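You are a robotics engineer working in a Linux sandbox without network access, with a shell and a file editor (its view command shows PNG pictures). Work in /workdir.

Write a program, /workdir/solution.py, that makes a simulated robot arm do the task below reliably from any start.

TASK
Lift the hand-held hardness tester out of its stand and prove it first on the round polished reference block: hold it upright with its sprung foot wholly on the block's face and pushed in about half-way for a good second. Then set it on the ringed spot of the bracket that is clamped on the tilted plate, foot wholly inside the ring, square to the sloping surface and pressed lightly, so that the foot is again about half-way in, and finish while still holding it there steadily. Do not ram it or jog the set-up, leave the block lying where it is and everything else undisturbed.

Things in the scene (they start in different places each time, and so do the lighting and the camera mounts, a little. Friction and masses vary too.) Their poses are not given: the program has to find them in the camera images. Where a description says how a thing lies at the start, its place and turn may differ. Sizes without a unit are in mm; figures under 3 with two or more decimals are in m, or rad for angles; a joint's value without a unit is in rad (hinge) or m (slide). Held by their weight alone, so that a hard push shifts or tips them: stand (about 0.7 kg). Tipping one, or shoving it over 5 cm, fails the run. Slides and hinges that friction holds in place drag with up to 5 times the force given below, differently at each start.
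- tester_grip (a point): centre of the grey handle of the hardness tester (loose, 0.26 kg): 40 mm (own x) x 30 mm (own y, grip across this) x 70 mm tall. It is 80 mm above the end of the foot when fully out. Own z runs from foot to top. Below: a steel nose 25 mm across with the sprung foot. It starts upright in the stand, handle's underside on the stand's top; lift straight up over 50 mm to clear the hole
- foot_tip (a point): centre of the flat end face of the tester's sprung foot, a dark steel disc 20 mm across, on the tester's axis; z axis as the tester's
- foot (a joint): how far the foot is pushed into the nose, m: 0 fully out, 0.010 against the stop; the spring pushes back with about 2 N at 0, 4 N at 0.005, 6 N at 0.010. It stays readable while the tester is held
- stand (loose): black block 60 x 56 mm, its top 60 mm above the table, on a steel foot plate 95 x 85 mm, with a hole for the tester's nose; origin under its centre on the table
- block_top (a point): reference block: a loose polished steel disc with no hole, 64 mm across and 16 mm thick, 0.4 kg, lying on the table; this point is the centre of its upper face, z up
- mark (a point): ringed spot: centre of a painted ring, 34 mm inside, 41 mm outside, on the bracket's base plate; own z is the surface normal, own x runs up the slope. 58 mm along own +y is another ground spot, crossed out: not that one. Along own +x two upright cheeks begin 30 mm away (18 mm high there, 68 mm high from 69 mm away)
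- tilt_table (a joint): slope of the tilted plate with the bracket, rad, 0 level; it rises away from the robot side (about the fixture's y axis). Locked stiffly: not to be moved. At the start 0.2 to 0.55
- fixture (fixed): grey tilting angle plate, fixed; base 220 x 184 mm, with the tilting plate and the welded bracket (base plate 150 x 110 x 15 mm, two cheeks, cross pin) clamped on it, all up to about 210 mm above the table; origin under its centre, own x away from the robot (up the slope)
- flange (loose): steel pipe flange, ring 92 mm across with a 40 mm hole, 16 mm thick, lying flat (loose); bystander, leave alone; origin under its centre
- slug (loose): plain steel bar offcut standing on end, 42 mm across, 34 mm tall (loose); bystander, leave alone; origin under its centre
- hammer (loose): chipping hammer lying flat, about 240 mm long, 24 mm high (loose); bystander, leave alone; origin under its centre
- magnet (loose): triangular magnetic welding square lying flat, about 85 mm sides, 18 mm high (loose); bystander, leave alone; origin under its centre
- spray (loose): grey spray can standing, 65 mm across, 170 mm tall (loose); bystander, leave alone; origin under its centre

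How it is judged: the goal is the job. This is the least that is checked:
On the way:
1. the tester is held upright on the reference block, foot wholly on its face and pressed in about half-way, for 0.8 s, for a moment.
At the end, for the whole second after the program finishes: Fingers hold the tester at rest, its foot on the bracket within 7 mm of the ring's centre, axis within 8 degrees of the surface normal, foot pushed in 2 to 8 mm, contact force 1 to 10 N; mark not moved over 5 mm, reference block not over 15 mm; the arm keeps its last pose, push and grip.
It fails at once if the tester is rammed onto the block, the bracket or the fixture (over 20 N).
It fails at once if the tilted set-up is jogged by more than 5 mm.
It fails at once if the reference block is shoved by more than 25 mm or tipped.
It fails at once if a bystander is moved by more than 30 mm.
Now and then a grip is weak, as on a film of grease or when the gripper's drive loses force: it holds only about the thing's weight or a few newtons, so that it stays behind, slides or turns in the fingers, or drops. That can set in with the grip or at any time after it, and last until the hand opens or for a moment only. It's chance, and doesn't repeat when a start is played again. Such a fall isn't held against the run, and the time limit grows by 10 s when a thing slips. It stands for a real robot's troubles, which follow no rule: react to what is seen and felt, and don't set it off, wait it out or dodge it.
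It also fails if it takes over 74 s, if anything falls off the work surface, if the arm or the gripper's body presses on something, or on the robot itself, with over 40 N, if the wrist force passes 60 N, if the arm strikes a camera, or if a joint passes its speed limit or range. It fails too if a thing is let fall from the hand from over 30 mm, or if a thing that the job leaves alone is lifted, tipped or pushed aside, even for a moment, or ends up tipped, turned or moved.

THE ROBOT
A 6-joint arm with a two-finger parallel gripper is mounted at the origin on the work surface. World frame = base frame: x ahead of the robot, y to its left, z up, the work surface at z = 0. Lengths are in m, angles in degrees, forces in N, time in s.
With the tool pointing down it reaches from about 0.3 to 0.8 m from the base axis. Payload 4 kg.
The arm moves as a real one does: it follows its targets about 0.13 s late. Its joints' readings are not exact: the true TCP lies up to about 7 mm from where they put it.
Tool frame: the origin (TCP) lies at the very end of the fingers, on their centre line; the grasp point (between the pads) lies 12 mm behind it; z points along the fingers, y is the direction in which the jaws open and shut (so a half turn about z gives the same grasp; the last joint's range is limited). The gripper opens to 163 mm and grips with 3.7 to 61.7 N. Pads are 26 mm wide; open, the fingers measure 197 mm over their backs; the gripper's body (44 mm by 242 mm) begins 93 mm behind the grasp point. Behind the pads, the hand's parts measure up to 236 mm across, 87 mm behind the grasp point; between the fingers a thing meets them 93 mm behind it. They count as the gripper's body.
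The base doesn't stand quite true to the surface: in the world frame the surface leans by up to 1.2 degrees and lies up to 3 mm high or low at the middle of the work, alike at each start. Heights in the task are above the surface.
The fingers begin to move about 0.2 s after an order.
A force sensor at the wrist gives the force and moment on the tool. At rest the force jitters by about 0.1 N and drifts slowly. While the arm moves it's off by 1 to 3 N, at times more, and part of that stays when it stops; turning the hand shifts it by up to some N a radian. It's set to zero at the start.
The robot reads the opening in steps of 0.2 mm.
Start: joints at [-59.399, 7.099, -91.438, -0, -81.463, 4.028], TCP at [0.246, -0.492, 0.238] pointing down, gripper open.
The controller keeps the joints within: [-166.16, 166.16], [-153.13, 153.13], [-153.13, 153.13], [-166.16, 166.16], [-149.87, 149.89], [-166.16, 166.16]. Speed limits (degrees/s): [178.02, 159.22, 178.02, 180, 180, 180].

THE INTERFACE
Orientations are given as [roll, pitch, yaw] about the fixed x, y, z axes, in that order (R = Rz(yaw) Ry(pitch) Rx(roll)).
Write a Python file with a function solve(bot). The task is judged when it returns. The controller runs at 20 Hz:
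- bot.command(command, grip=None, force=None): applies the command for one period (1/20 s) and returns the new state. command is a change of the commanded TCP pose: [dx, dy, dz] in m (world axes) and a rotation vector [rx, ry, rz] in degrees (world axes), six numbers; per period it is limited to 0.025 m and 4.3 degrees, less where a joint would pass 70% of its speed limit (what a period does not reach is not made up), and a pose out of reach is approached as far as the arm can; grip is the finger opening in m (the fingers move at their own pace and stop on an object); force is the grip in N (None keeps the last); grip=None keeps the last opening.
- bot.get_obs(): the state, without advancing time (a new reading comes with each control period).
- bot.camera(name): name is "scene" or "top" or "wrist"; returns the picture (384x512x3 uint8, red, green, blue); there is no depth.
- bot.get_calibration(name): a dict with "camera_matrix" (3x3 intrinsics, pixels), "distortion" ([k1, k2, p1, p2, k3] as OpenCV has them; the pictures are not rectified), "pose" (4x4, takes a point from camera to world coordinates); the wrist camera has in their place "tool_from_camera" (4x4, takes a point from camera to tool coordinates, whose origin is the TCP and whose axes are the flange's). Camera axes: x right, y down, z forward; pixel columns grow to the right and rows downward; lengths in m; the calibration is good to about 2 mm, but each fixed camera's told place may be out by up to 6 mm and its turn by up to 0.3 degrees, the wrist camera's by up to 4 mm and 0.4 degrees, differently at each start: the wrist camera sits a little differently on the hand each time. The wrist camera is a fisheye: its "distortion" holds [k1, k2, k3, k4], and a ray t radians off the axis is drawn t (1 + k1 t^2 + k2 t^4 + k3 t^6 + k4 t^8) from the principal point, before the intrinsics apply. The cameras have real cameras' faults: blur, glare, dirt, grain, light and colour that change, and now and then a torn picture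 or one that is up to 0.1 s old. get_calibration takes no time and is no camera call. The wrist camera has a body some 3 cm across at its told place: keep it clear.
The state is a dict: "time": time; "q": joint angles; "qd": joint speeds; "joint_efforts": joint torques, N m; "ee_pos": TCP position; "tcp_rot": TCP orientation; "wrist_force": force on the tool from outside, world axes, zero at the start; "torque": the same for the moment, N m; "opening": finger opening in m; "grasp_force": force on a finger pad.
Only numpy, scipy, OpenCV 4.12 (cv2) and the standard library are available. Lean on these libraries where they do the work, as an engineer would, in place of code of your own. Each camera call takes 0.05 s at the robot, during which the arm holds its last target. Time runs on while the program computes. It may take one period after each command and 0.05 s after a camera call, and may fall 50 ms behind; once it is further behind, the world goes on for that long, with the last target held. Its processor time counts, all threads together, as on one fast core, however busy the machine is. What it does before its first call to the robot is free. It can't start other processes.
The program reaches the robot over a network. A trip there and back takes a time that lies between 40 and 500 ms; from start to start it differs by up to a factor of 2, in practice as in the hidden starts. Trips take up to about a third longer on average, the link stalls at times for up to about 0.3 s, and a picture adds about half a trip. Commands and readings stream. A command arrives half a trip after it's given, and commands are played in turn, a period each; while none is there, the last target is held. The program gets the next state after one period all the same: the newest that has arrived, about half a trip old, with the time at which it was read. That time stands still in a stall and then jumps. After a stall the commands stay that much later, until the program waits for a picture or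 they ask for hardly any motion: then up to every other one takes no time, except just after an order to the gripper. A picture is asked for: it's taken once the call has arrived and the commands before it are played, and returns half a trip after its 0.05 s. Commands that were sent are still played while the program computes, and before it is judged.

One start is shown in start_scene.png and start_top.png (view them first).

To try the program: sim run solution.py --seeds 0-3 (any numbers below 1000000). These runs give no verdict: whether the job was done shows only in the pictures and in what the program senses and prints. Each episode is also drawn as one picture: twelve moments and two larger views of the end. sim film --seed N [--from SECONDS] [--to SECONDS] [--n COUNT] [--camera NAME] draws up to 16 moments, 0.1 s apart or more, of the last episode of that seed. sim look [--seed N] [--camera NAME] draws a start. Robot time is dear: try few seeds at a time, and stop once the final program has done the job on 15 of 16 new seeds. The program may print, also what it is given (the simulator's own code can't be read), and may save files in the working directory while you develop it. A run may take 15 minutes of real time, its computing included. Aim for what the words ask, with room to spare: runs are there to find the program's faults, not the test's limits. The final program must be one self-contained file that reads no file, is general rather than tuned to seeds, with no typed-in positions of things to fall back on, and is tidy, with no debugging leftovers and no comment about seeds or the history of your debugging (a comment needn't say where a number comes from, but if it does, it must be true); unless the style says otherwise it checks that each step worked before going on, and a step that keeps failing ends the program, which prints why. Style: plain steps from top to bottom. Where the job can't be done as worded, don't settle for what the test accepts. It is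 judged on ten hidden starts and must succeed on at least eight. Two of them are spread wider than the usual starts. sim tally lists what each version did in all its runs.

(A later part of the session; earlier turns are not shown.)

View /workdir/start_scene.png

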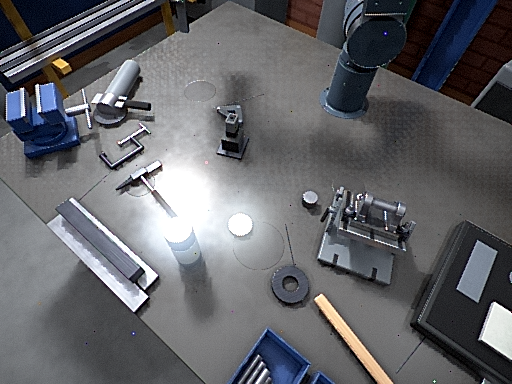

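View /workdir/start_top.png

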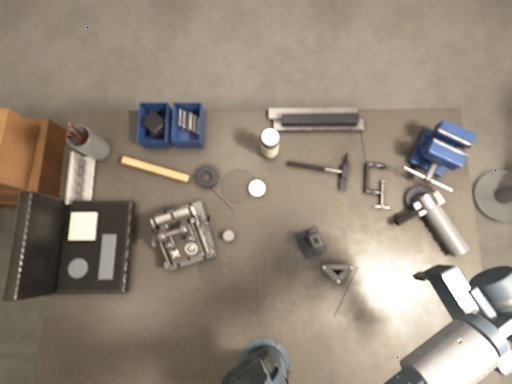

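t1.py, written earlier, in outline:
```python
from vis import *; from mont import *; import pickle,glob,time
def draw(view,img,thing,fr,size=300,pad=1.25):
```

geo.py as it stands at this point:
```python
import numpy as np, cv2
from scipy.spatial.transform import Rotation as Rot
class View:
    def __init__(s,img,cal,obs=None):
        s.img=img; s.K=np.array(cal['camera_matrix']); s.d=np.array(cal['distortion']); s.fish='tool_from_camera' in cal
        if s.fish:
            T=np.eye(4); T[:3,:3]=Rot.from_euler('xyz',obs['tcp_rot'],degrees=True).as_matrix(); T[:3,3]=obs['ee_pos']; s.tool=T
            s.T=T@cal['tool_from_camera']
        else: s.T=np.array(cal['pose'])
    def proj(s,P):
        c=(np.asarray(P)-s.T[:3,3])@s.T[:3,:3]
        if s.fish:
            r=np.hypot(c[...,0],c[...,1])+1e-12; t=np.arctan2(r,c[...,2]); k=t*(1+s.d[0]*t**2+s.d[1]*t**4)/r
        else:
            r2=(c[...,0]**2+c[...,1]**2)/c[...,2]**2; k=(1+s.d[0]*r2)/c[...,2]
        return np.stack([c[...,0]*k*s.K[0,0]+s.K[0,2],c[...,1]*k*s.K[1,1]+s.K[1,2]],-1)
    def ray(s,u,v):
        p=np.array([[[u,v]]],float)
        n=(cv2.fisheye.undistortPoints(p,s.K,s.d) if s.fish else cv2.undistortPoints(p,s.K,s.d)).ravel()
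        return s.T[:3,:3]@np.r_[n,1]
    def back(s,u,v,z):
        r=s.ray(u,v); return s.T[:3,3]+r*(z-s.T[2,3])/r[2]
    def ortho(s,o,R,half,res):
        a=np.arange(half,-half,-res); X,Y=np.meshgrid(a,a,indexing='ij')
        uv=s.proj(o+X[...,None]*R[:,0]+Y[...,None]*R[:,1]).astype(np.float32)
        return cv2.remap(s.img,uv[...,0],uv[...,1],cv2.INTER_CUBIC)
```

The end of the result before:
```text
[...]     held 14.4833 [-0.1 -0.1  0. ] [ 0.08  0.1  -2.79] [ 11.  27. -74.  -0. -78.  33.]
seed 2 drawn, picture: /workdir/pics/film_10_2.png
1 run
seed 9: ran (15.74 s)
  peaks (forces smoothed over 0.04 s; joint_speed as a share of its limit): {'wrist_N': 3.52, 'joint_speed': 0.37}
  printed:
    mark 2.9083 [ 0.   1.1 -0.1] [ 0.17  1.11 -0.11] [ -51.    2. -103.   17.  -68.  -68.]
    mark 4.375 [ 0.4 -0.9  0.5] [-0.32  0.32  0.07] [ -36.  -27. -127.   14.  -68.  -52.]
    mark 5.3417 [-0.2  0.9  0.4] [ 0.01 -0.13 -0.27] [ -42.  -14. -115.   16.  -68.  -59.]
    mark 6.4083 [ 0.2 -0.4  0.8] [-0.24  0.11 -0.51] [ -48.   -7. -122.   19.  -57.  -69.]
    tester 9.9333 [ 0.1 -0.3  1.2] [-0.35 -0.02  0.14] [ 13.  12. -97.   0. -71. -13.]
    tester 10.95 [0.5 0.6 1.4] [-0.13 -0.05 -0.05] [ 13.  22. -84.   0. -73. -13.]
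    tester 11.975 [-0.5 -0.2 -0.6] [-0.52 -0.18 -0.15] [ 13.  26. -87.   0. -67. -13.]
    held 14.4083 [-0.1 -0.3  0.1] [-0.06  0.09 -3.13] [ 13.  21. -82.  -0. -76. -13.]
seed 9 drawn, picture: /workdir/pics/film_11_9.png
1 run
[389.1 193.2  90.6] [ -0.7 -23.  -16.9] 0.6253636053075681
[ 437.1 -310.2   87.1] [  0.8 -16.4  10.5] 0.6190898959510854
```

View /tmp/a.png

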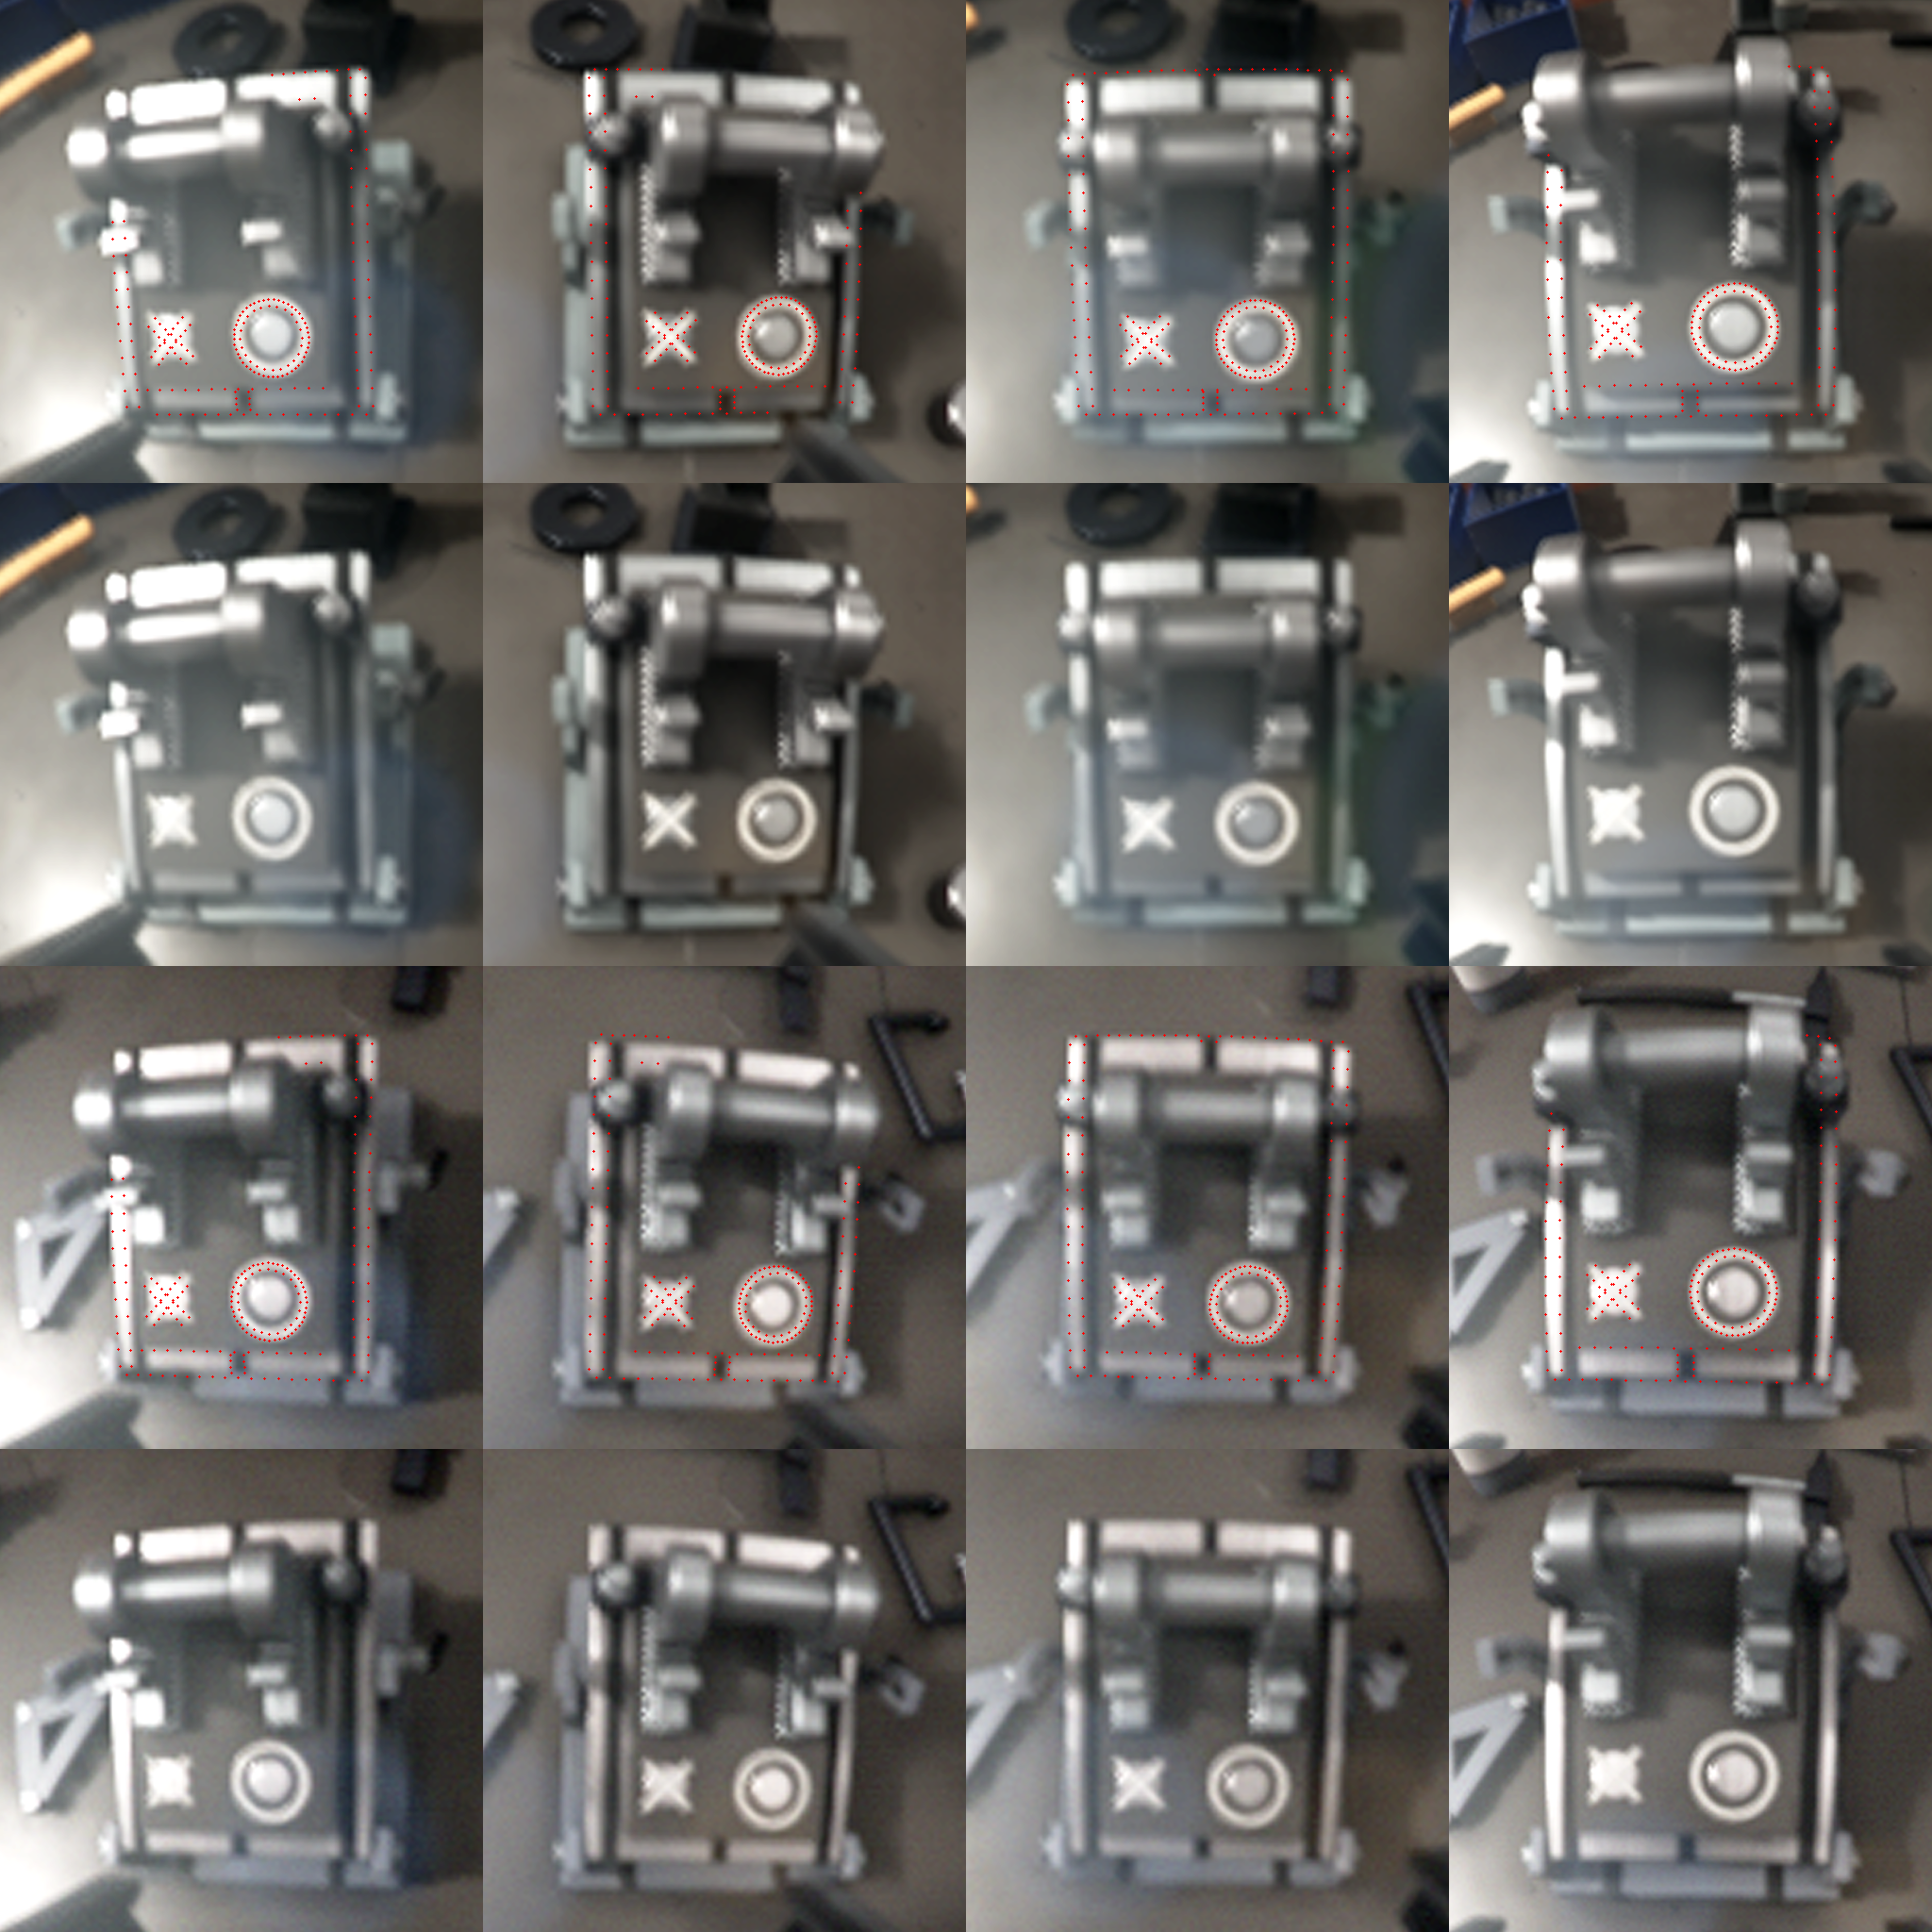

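```bash
cd /workdir; cat > t3.py <<'E'
from t1 import *; import geo
from scipy.optimize import minimize
def br(p):
    xn,xf,z,b0,b1,yc,w,si,cl,cw,sw=p
    return shape(RING.edges.tolist()
    + [r for a in(-1,1) for b in(-1,1) for r in stripe((7*a,58+7*b,0),(cl*a,58+cl*b,0),cw,1)]
    + line((b0, yc-55, 0), (b0, yc+55, 0), -1, 8) + line((b1, yc+55, 0), (b1, yc-55, 0), -1, 8)
    + line((xn, yc-w, z), (xn, yc+w, z), 1, 8) + line((xf, yc+w, z), (xf, yc-w, z), 1, 6)
    + stripe((xn, yc, z), (xf, yc, z), 2*w, 1, 8)+ stripe((xn, yc, z), (xf, yc, z), 2*si, -1, 8)
    + stripe((-44, yc, z), (-30, yc, z), sw, -1,2.5) + stripe((126, yc, z), (142, yc, z), sw, -1,2.5)
    + stripe((-44, yc, z), (-30, yc, z), 2*(si-sw), 1) + stripe((126, yc, z), (142, yc, z), 2*(si-sw), 1),
    [[(b0, yc-55, z), (b1, yc+55, 0)], [(69, -20, 0), (105, 68, 60)]])
D=[]
for f,m,r in(('p3_1',[.389,.193,.0906],(0,-23,-17)),('p3_0',[.437,-.310,.087],(0,-16.4,10.5)),('p1',[.5374,-.1238,.081],(0,-15,11))):
    d=pickle.load(open(f'data/{f}.pkl','rb')); p=[q for q in d['pics'] if q[0]=='mark']
    D.append(([View(q[1],d['cal']['wrist'],.7,pose(q[2]['ee_pos'],q[2]['tcp_rot']),.163) for q in p],pose(m,r),d))
p=np.array([-45,143,-15,-27,123,24,75,67,13,5,8.])
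def tot(p): s=br(p); return sum(fit(s,g,(8,8,8,1,6,5),V,(3,2,2,1.5))[1] for V,g,_ in D)
for it in range(2):
  for i in (0,1,3,4,5,6,7,9,10,2):
    ds=np.arange(-3,3.1,1); v=np.array([tot(p+np.eye(11)[i]*x) for x in ds]); print(i,p[i],(v-v.max()).round(3)); p[i]+=ds[np.argmax(np.convolve(v,[.25,.5,.25],'same'))]
print(p)
ims=[]
for V,g,d in D:
    fr,q=fit(br(p),g,(8,8,8,1,6,5),V); print(fmt(fr),q)
    G=[geo.View(q[1],d['cal']['wrist'],q[2]) for q in d['pics'] if q[0]=='mark']; Rz=pose(rpy=(0,0,angles(fr)[2]))[:3,:3]
    ims.append(grid(np.uint8(np.mean([v.ortho(fr[:3,3]*[1,1,0]+Rz@[.05,.03,.014],Rz,.13,.0004) for v in G[:3]],0)),.13,.0004,(.05,.03)))
ims2=[]
for (_,_,d),t,y in zip(D,([.660,.092,.093],[.619,.100,.093],[.465,-.355,.094]),(-22,26,-1)):
    P=[q for q in d['pics'] if q[0]=='tester'][-3:]
    V=[View(q[1],d['cal']['wrist'],.7,pose(q[2]['ee_pos'],q[2]['tcp_rot']),.163) for q in P]
    fr,q=fit(TESTER_IN_STAND,pose(t,(0,0,y)),(8,8,5,.5,.5,10),V); print(fmt(fr),q)
    ims.append(grid(geo.View(P[0][1],d['cal']['wrist'],P[0][2]).ortho(out_of(fr,np.array([0,0,.035])),fr[:3,:3],.0325,.0001),.0325,.0001))
    h=[q for q in d['pics'] if q[0]=='held'][0]; rel=np.linalg.inv(V[-1].tool)@fr; print('rel',fmt(rel))
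    v=View(h[1],d['cal']['wrist'],.1,np.eye(4),.163)
    ims2.append(draw(v,h[1],shape(HANDLE_TOP+rectangle(40,30,-35,0),[HANDLE]),rel,650,2))
mont([i[:650,:650] for i in ims+ims2],3,'/tmp/a.png')
E
python3 t3.py
```

View /tmp/a.png

```text
0 -45.0 [-0.032 -0.016 -0.003  0.    -0.009 -0.006 -0.008]
1 143.0 [-0.002 -0.006 -0.001  0.    -0.005 -0.009 -0.014]
3 -27.0 [-0.027 -0.018 -0.014  0.    -0.006 -0.013 -0.013]
4 123.0 [ 0.    -0.002 -0.002 -0.014 -0.028 -0.036 -0.042]
5 24.0 [-0.198 -0.079  0.    -0.023 -0.065 -0.157 -0.192]
6 75.0 [-0.278 -0.193 -0.097  0.    -0.077 -0.153 -0.236]
7 67.0 [-0.324 -0.174 -0.079  0.    -0.088 -0.133 -0.226]
9 5.0 [-0.085 -0.054 -0.026 -0.009  0.    -0.008 -0.026]
10 8.0 [-0.307 -0.259 -0.177 -0.072 -0.021  0.    -0.021]
2 -15.0 [-0.043 -0.014 -0.003  0.    -0.002 -0.009 -0.033]
0 -45.0 [-0.003 -0.002 -0.003  0.    -0.006 -0.005 -0.008]
1 143.0 [-0.016 -0.007  0.    -0.007 -0.01  -0.014 -0.02 ]
3 -27.0 [-0.01  -0.005 -0.002  0.    -0.004 -0.009 -0.012]
4 121.0 [ 0.    -0.009 -0.012 -0.012 -0.018 -0.027 -0.038]
5 23.0 [-0.301 -0.166 -0.054  0.    -0.009 -0.07  -0.17 ]
6 75.0 [-0.199 -0.068 -0.011  0.    -0.042 -0.168 -0.276]
7 67.0 [-0.495 -0.285 -0.109  0.    -0.007 -0.029 -0.209]
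9 6.0 [-0.019 -0.007 -0.     0.    -0.007 -0.03  -0.051]
10 10.0 [-0.272 -0.194 -0.099 -0.034  0.    -0.028 -0.093]
2 -15.0 [-0.003 -0.003 -0.002  0.    -0.015 -0.019 -0.028]
[-46. 142. -16. -27. 119.  23.  75.  68.  13.   6.  11.]
[389.6 193.4  89.5] [  0.3 -23.9 -16.8] 0.6616358973683855
[ 437.5 -309.7   86.2] [  1.7 -16.7  10.5] 0.6980869146802068
[ 536.4 -123.5   83.6] [  1. -16.  11.] 0.3753151312217808
[660.9  94.9  86.2] [ -1.    0.6 -24.7] 0.26753961596703996
rel [ 0.3 -3.3 -6. ] [179.1  -0.5   2.7]
[620.9 100.2  89.2] [-0.9  0.7 24.3] 0.40235764123716306
rel [ 2.4  0.7 -8.9] [179.1  -0.6   1.7]
[ 464.2 -360.7   90.6] [-1.4  0.3 -2.3] 0.603548266695709
rel [-6.7  8.3 -7.6] [178.6  -0.3   2.4]
```

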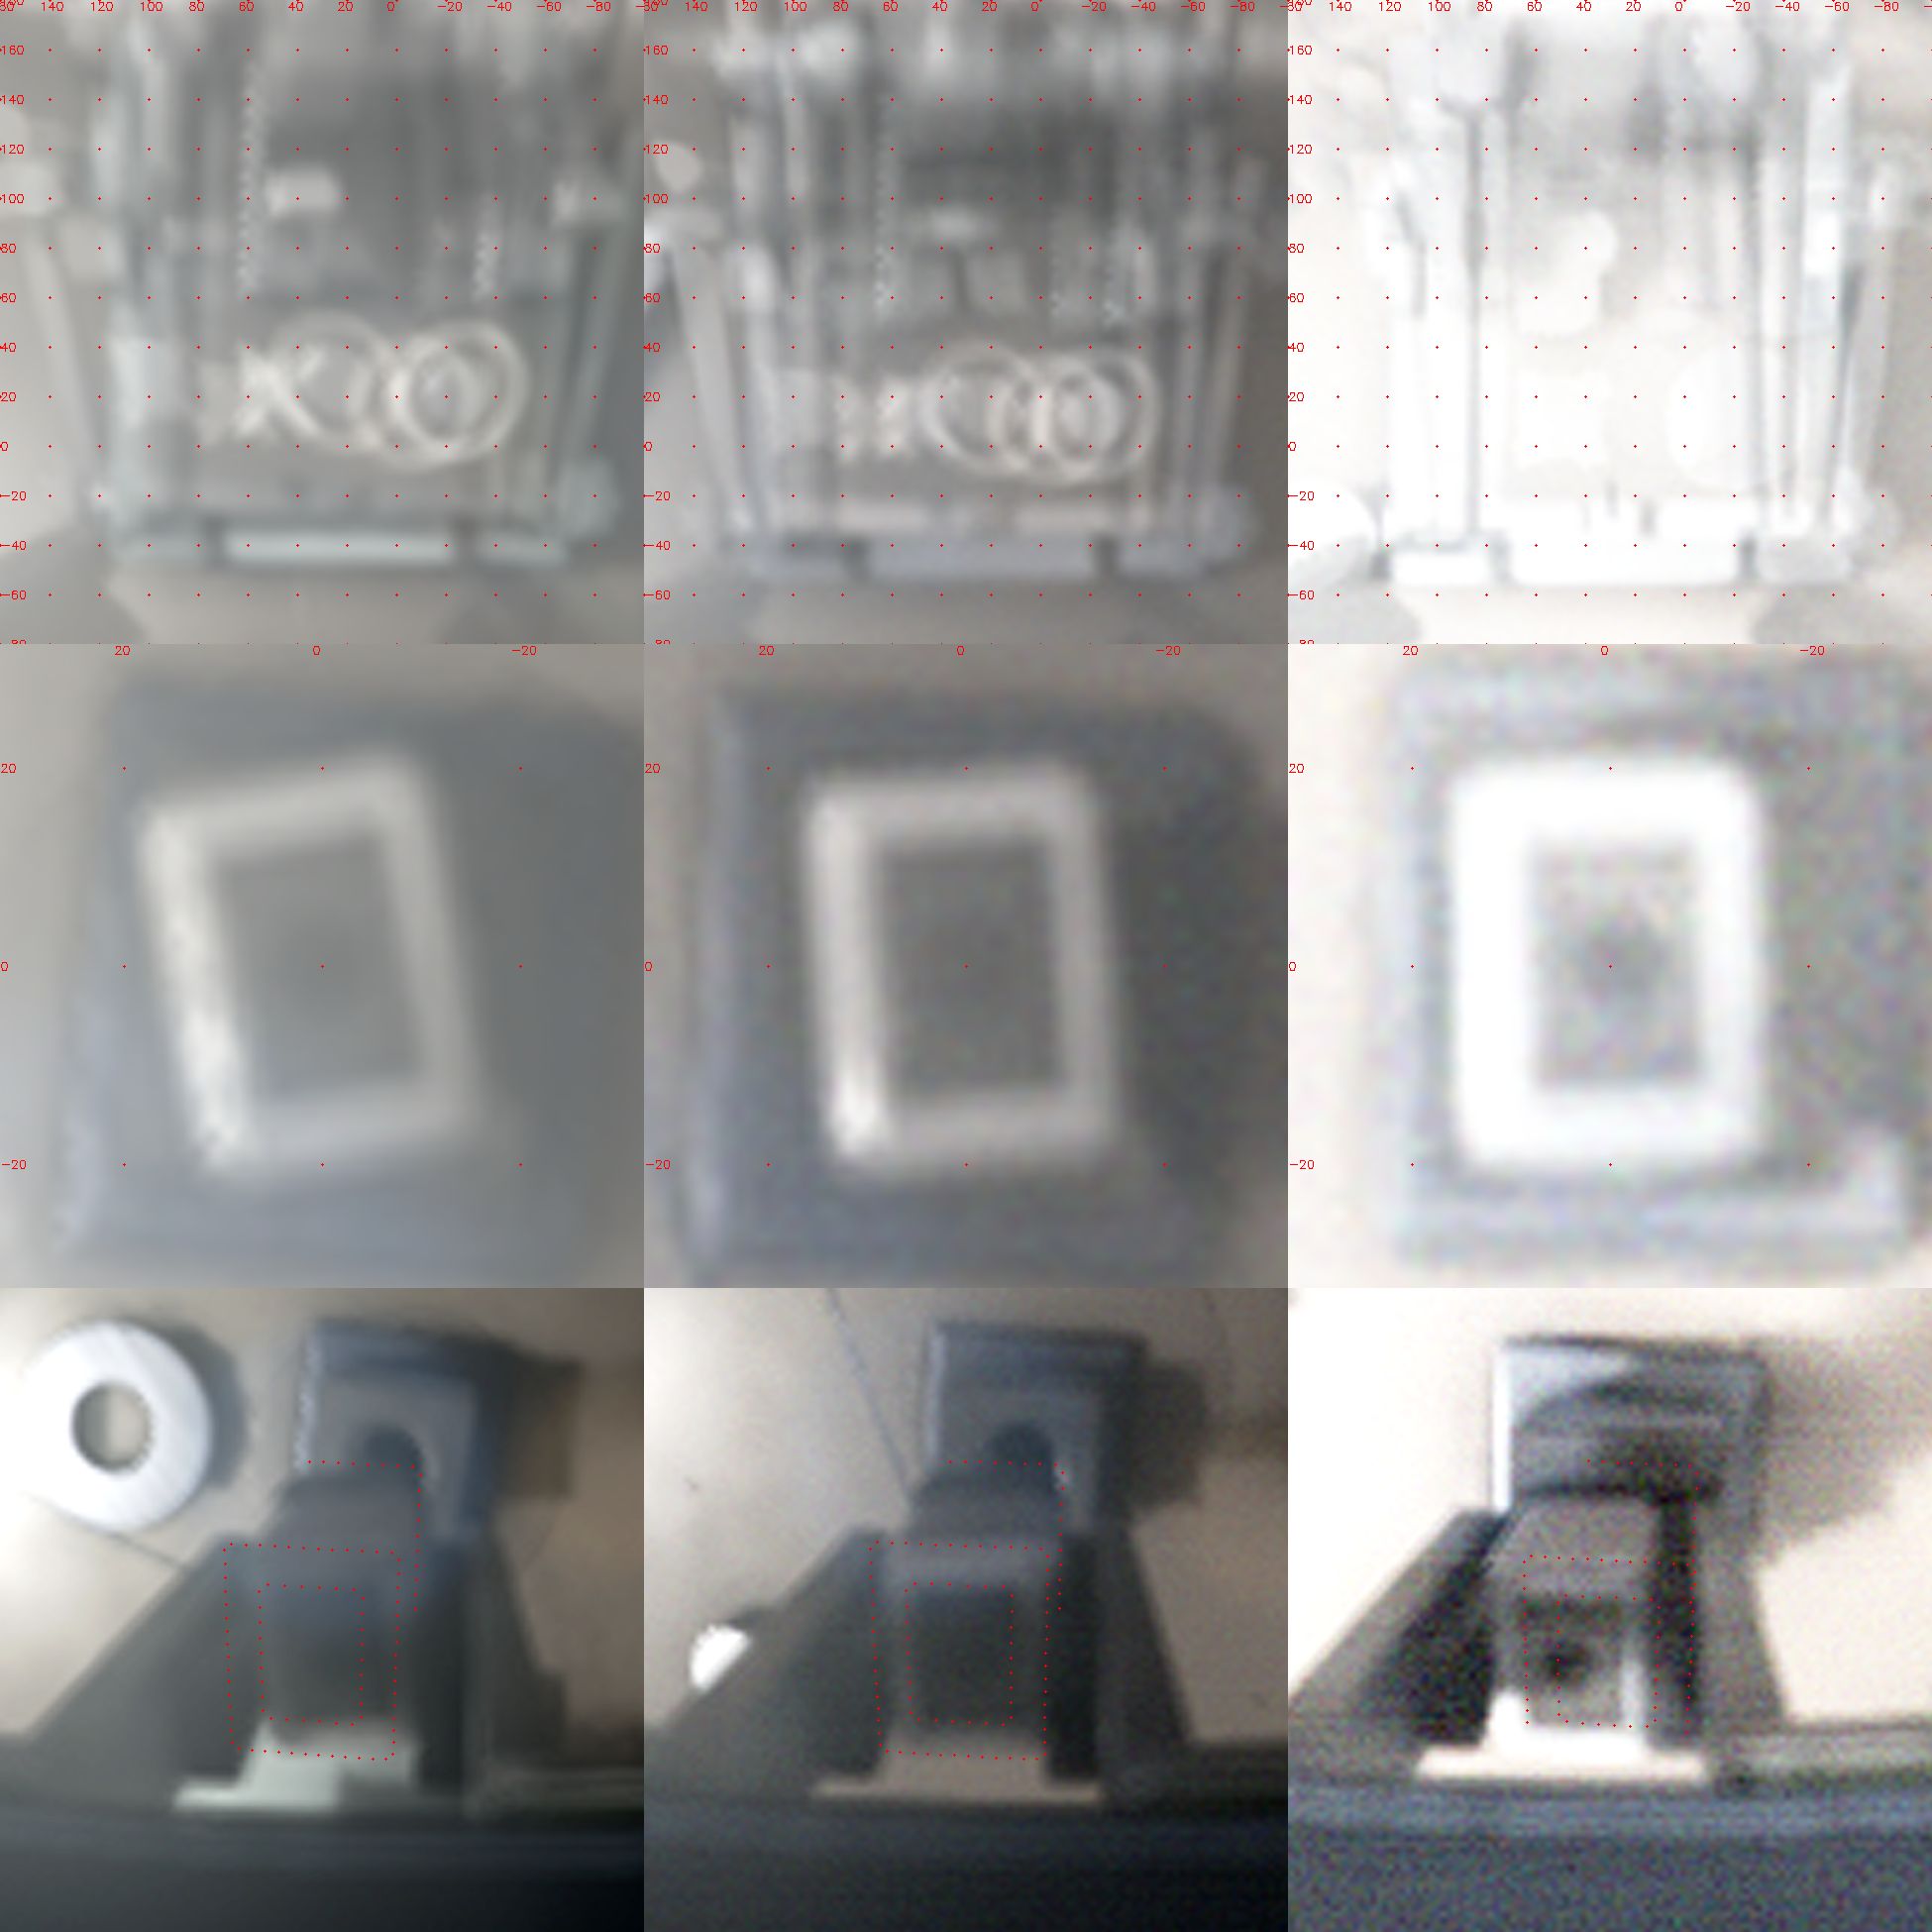

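```bash
cd /workdir; cat > t4.py <<'E'
from t1 import *
ims=[]
for f in sorted(glob.glob('data/s_*'))+['data/p3_0.pkl','data/p3_1.pkl']:
    d=pickle.load(open(f,'rb')); q=d['pics'][5]; g=q[2]['opening']*500
    v=View(q[1],d['cal']['wrist'],.1,np.eye(4),.163); v.hand=[]
    for s in(-1,1):
        ims.append(draw(v,q[1],shape(line((-13,s*g,0),(13,s*g,0),0,2)+line((13,s*g,0),(13,s*g,-40),0)+line((-13,s*g,0),(-13,s*g,-40),0)),np.eye(4),450,2))
mont(ims,4,'/tmp/a.png')
E
python3 t4.py
```

View /tmp/a.png

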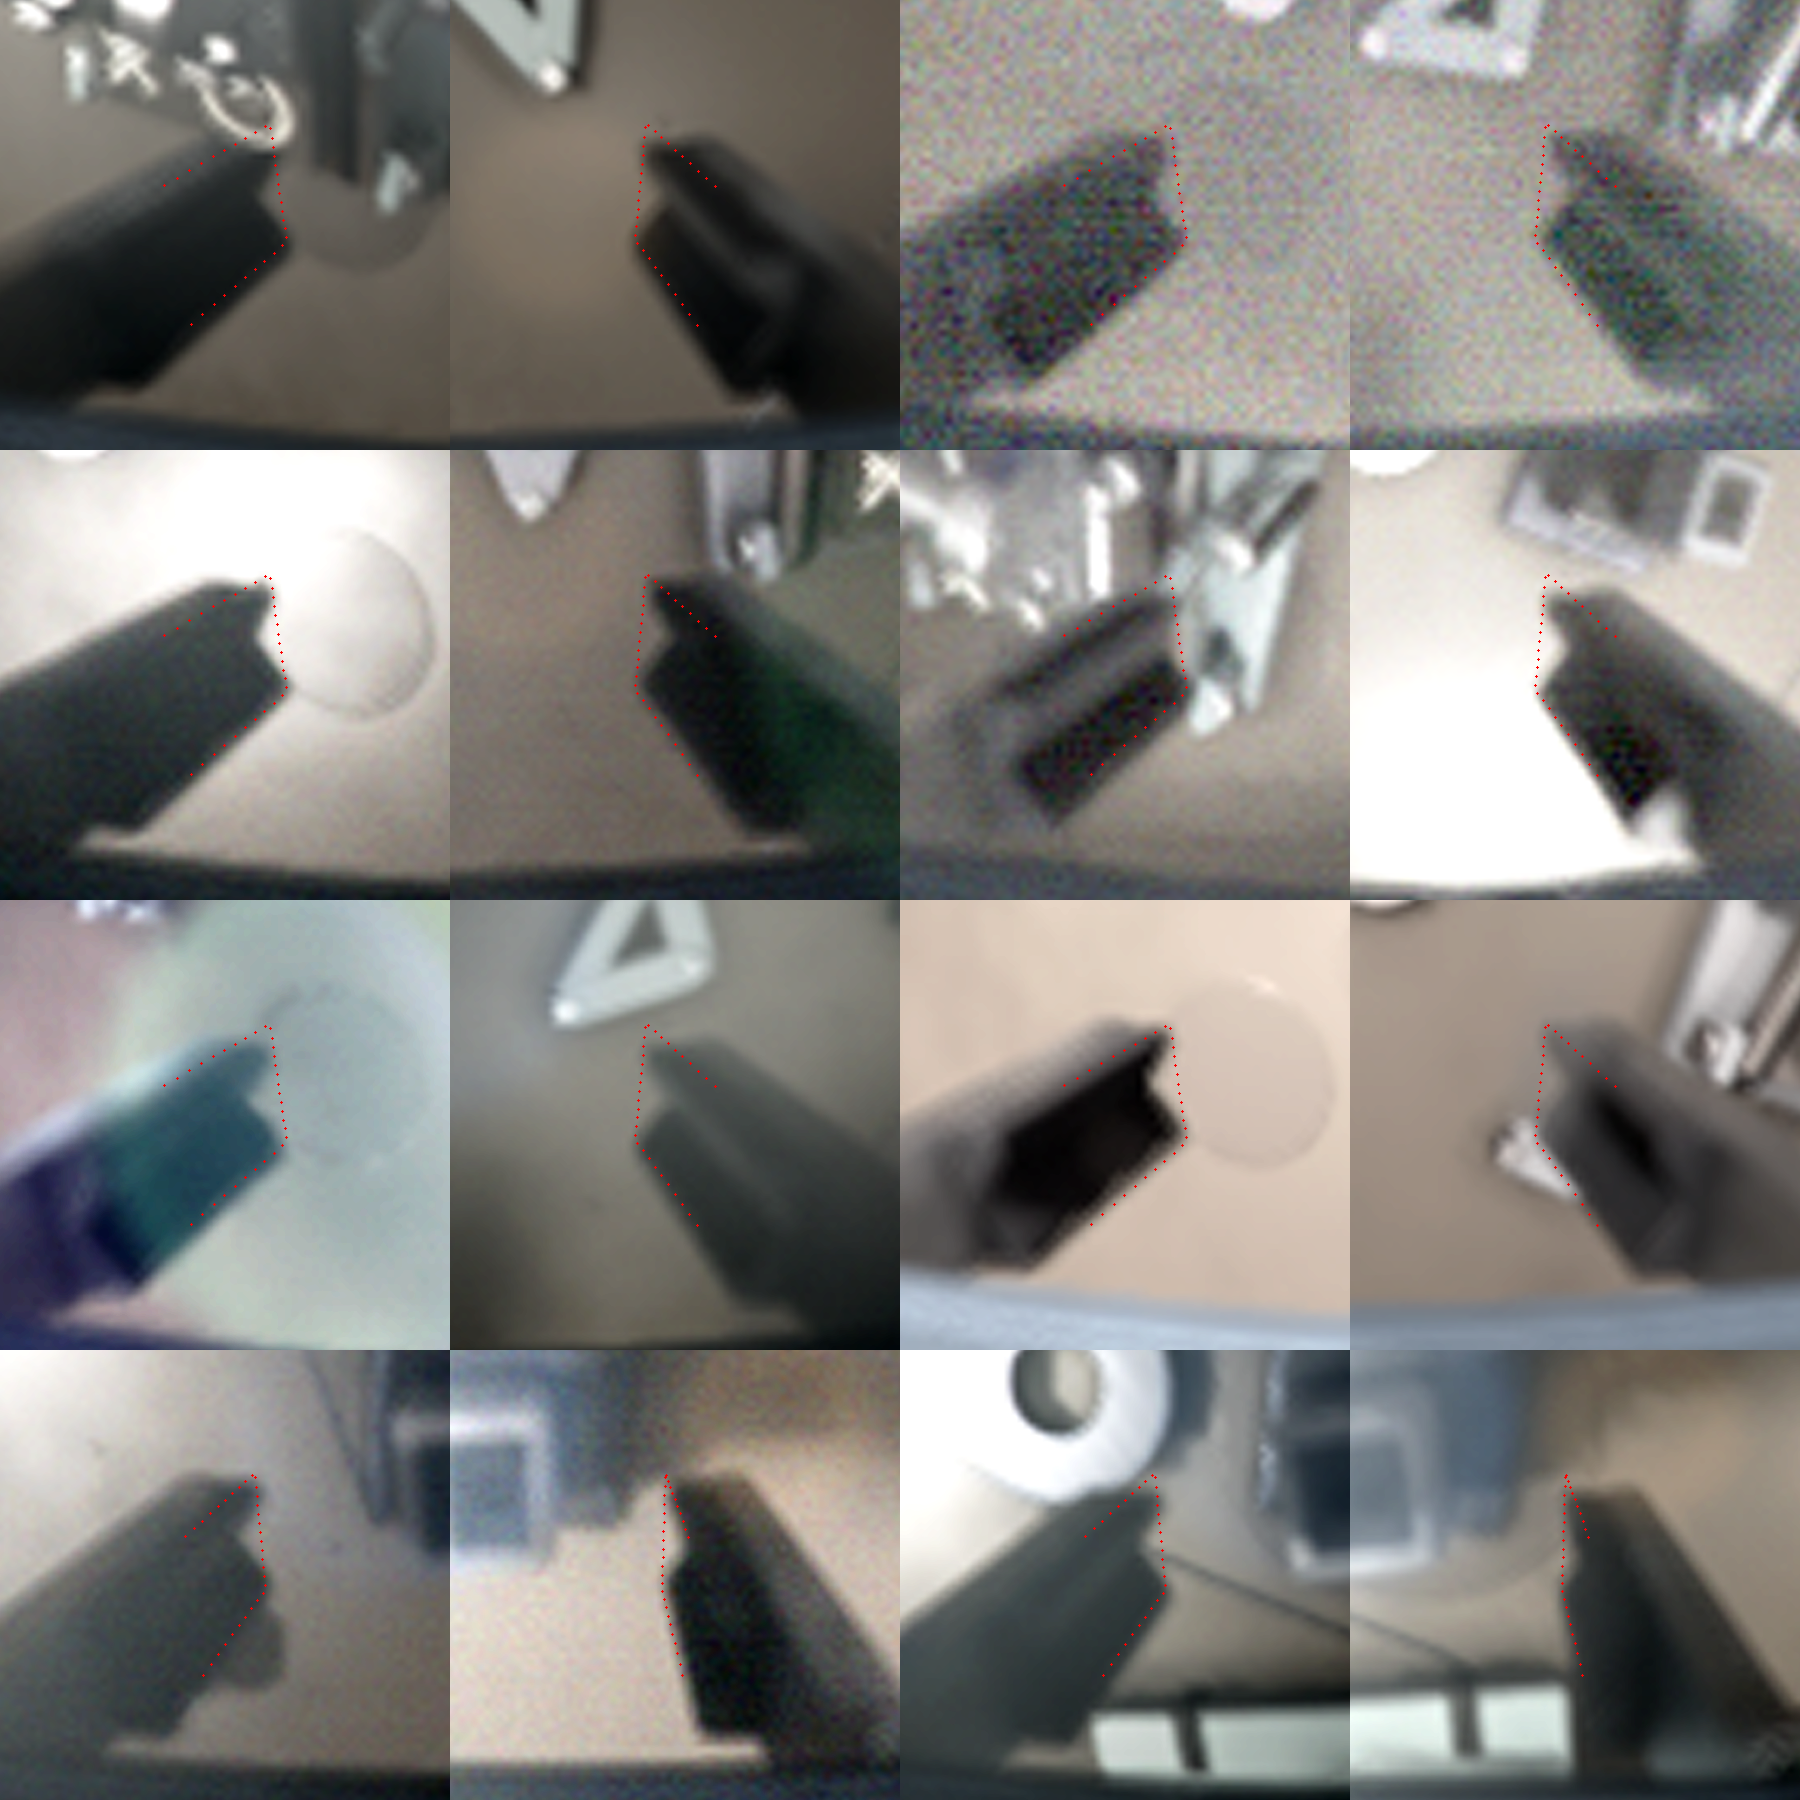

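```bash
cd /workdir; cat > t5.py <<'E'
from t1 import *
def fingers(opening,p=(5,10,17,13,10)):
    a,b,c,xo,xv=p; g=opening*500; e=[]
    for s in(-1,1):
        P=[(x,s*(g+y),z) for x,y,z in((-13,0,-50),(-13,0,0),(-xv,0,0),(0,a,0),(xv,0,0),(13,0,0),(13,b,0),(xo,c,-50))]
        for u,v in zip(P,P[1:]): e+=line(u,v,s,2 if u[2]==v[2] else 4)
    return shape(e)
def scan(tot,p,idx,step=1,its=2):
  p=np.array(p,float)
  for it in range(its):
    for i in idx:
      ds=np.arange(-3,3.1,1)*step; v=np.array([tot(p+np.eye(len(p))[i]*x) for x in ds])
      if it==its-1: print(i,p[i],(v-v.max()).round(3))
      p[i]+=ds[np.argmax(v)]
  print(p); return p
def resid(th,g,sp,V,re=(4,3,2,2,1.5)):
    fr,q=fit(th,g,sp,V,re); t=[]
    for v in V:
        f2=fit(th,fr,(1,1,.1,.01,.01,.01),[v],(2,1.5))[0]
        m,sh,o,s=match_edges(th,f2,v,2); w=s*(abs(o)<1.5); b=(w*o*sh).sum()/(w*sh*sh+1e-9).sum(); t+=list(s*np.exp(-((o-b*sh)/.6)**2))
    return np.mean(t)
def hv(d,q):
    v=View(q[1],d['cal']['wrist'],.05,np.eye(4),.163); v.hand=[]; return v
if __name__=='__main__':
  D=[]
  for f in sorted(glob.glob('data/s_*'))+['data/p3_1.pkl','data/p3_0.pkl','data/p1.pkl']:
    d=pickle.load(open(f,'rb')); D.append((d,[hv(d,q) for q in d['pics'] if q[0] in('wrist','mark','survey')][:3]))
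  sp=(3,3,3,.3,.3,.3)
  p=scan(lambda p:sum(resid(fingers(.163,p),np.eye(4),sp,V) for d,V in D),(5,10,17,13,10),range(5),its=3)
  for d,V in D:
    fr,q=fit(fingers(.163,p),np.eye(4),sp,V); print(fmt(fr),round(q,2)); d['F']=fr
    Q=[q for q in d['pics'] if .07<q[2]['opening']<.09]
    if Q: fr,q=fit(fingers(Q[0][2]['opening'],p),np.eye(4),sp,[hv(d,q) for q in Q]); print('   ',fmt(fr),round(q,2))
  T=[]
  for (d,_),t,y in zip(D[-3:],([.660,.094,.093],[.619,.100,.093],[.465,-.357,.094]),(-15,26,-1)):
    c=dict(d['cal']['wrist']); c['tool_from_camera']=np.linalg.inv(d['F'])@c['tool_from_camera']
    V=[View(q[1],c,.3,pose(q[2]['ee_pos'],q[2]['tcp_rot']),.163) for q in d['pics'] if q[0]=='tester']; T.append((V,pose(t,(0,0,y))))
  top=lambda p:shape(rectangle(p[0],p[1],35,1,2.5)+rectangle(p[2],p[3],35,-1,2.5))
  sp=(8,8,8,.1,.1,10)
  p=scan(lambda p:sum(resid(top(p),g,sp,V) for V,g in T),(38,28,26,18),range(4),.5,3)
  for V,g in T:
    for k in(.96,1,1.04):
      fr,q=fit(top(p*k),g,sp,V); print(k,fmt(fr),round(q,2),'rel',fmt(np.linalg.inv(V[-1].tool)@fr))
    for v in V: print('    ',fmt(fit(top(p),fr,sp,[v])[0]))
E
python3 t5.py
```

```text
0 2.0 [nan nan nan nan nan nan nan]
1 10.0 [nan nan nan nan nan nan nan]
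2 15.0 [nan nan nan nan nan nan nan]
3 10.0 [nan nan nan nan nan nan nan]
4 13.0 [nan nan nan nan nan nan nan]
[-1.  7. 12.  7. 13.]
/workdir/vis.py:49: RuntimeWarning: invalid value encountered in divide
  return [[*(start + (end - start) * (i + 0.5) / count) * MM, *(end - start) / length, shade]
/workdir/t5.py:20: RuntimeWarning: invalid value encountered in scalar divide
  m,sh,o,s=match_edges(th,f2,v,2); w=s*(abs(o)<1.5); b=(w*o*sh).sum()/(w*sh*sh+1e-9).sum(); t+=list(s*np.exp(-((o-b*sh)/.6)**2))
numpy/_core/fromnumeric.py:3860: RuntimeWarning: Mean of empty slice.
  return _methods._mean(a, axis=axis, dtype=dtype,
numpy/_core/_methods.py:144: RuntimeWarning: invalid value encountered in scalar divide
  ret = ret.dtype.type(ret / rcount)
numpy/linalg/_linalg.py:2431: RuntimeWarning: invalid value encountered in det
  r = _umath_linalg.det(a, signature=signature)
Traceback (most recent call last):
  File "/workdir/t5.py", line 31, in <module>
    fr,q=fit(fingers(.163,p),np.eye(4),sp,V); print(fmt(fr),round(q,2)); d['F']=fr
                                                    ~~~^^^^
  File "/workdir/t1.py", line 9, in fmt
    def fmt(f): return f'{(f[:3,3]*1e3).round(1)} {angles(f).round(1)}'
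                                                   ~~~~~~^^^
  File "/workdir/vis.py", line 26, in angles
    return Rotation.from_matrix(frame[:3, :3]).as_euler("xyz", degrees=True)
           ~~~~~~~~~~~~~~~~~~~~^^^^^^^^^^^^^^^
  File "scipy/spatial/transform/_rotation.pyx", line 1159, in scipy.spatial.transform._rotation.Rotation.from_matrix
numpy.linalg.LinAlgError: SVD did not converge
```

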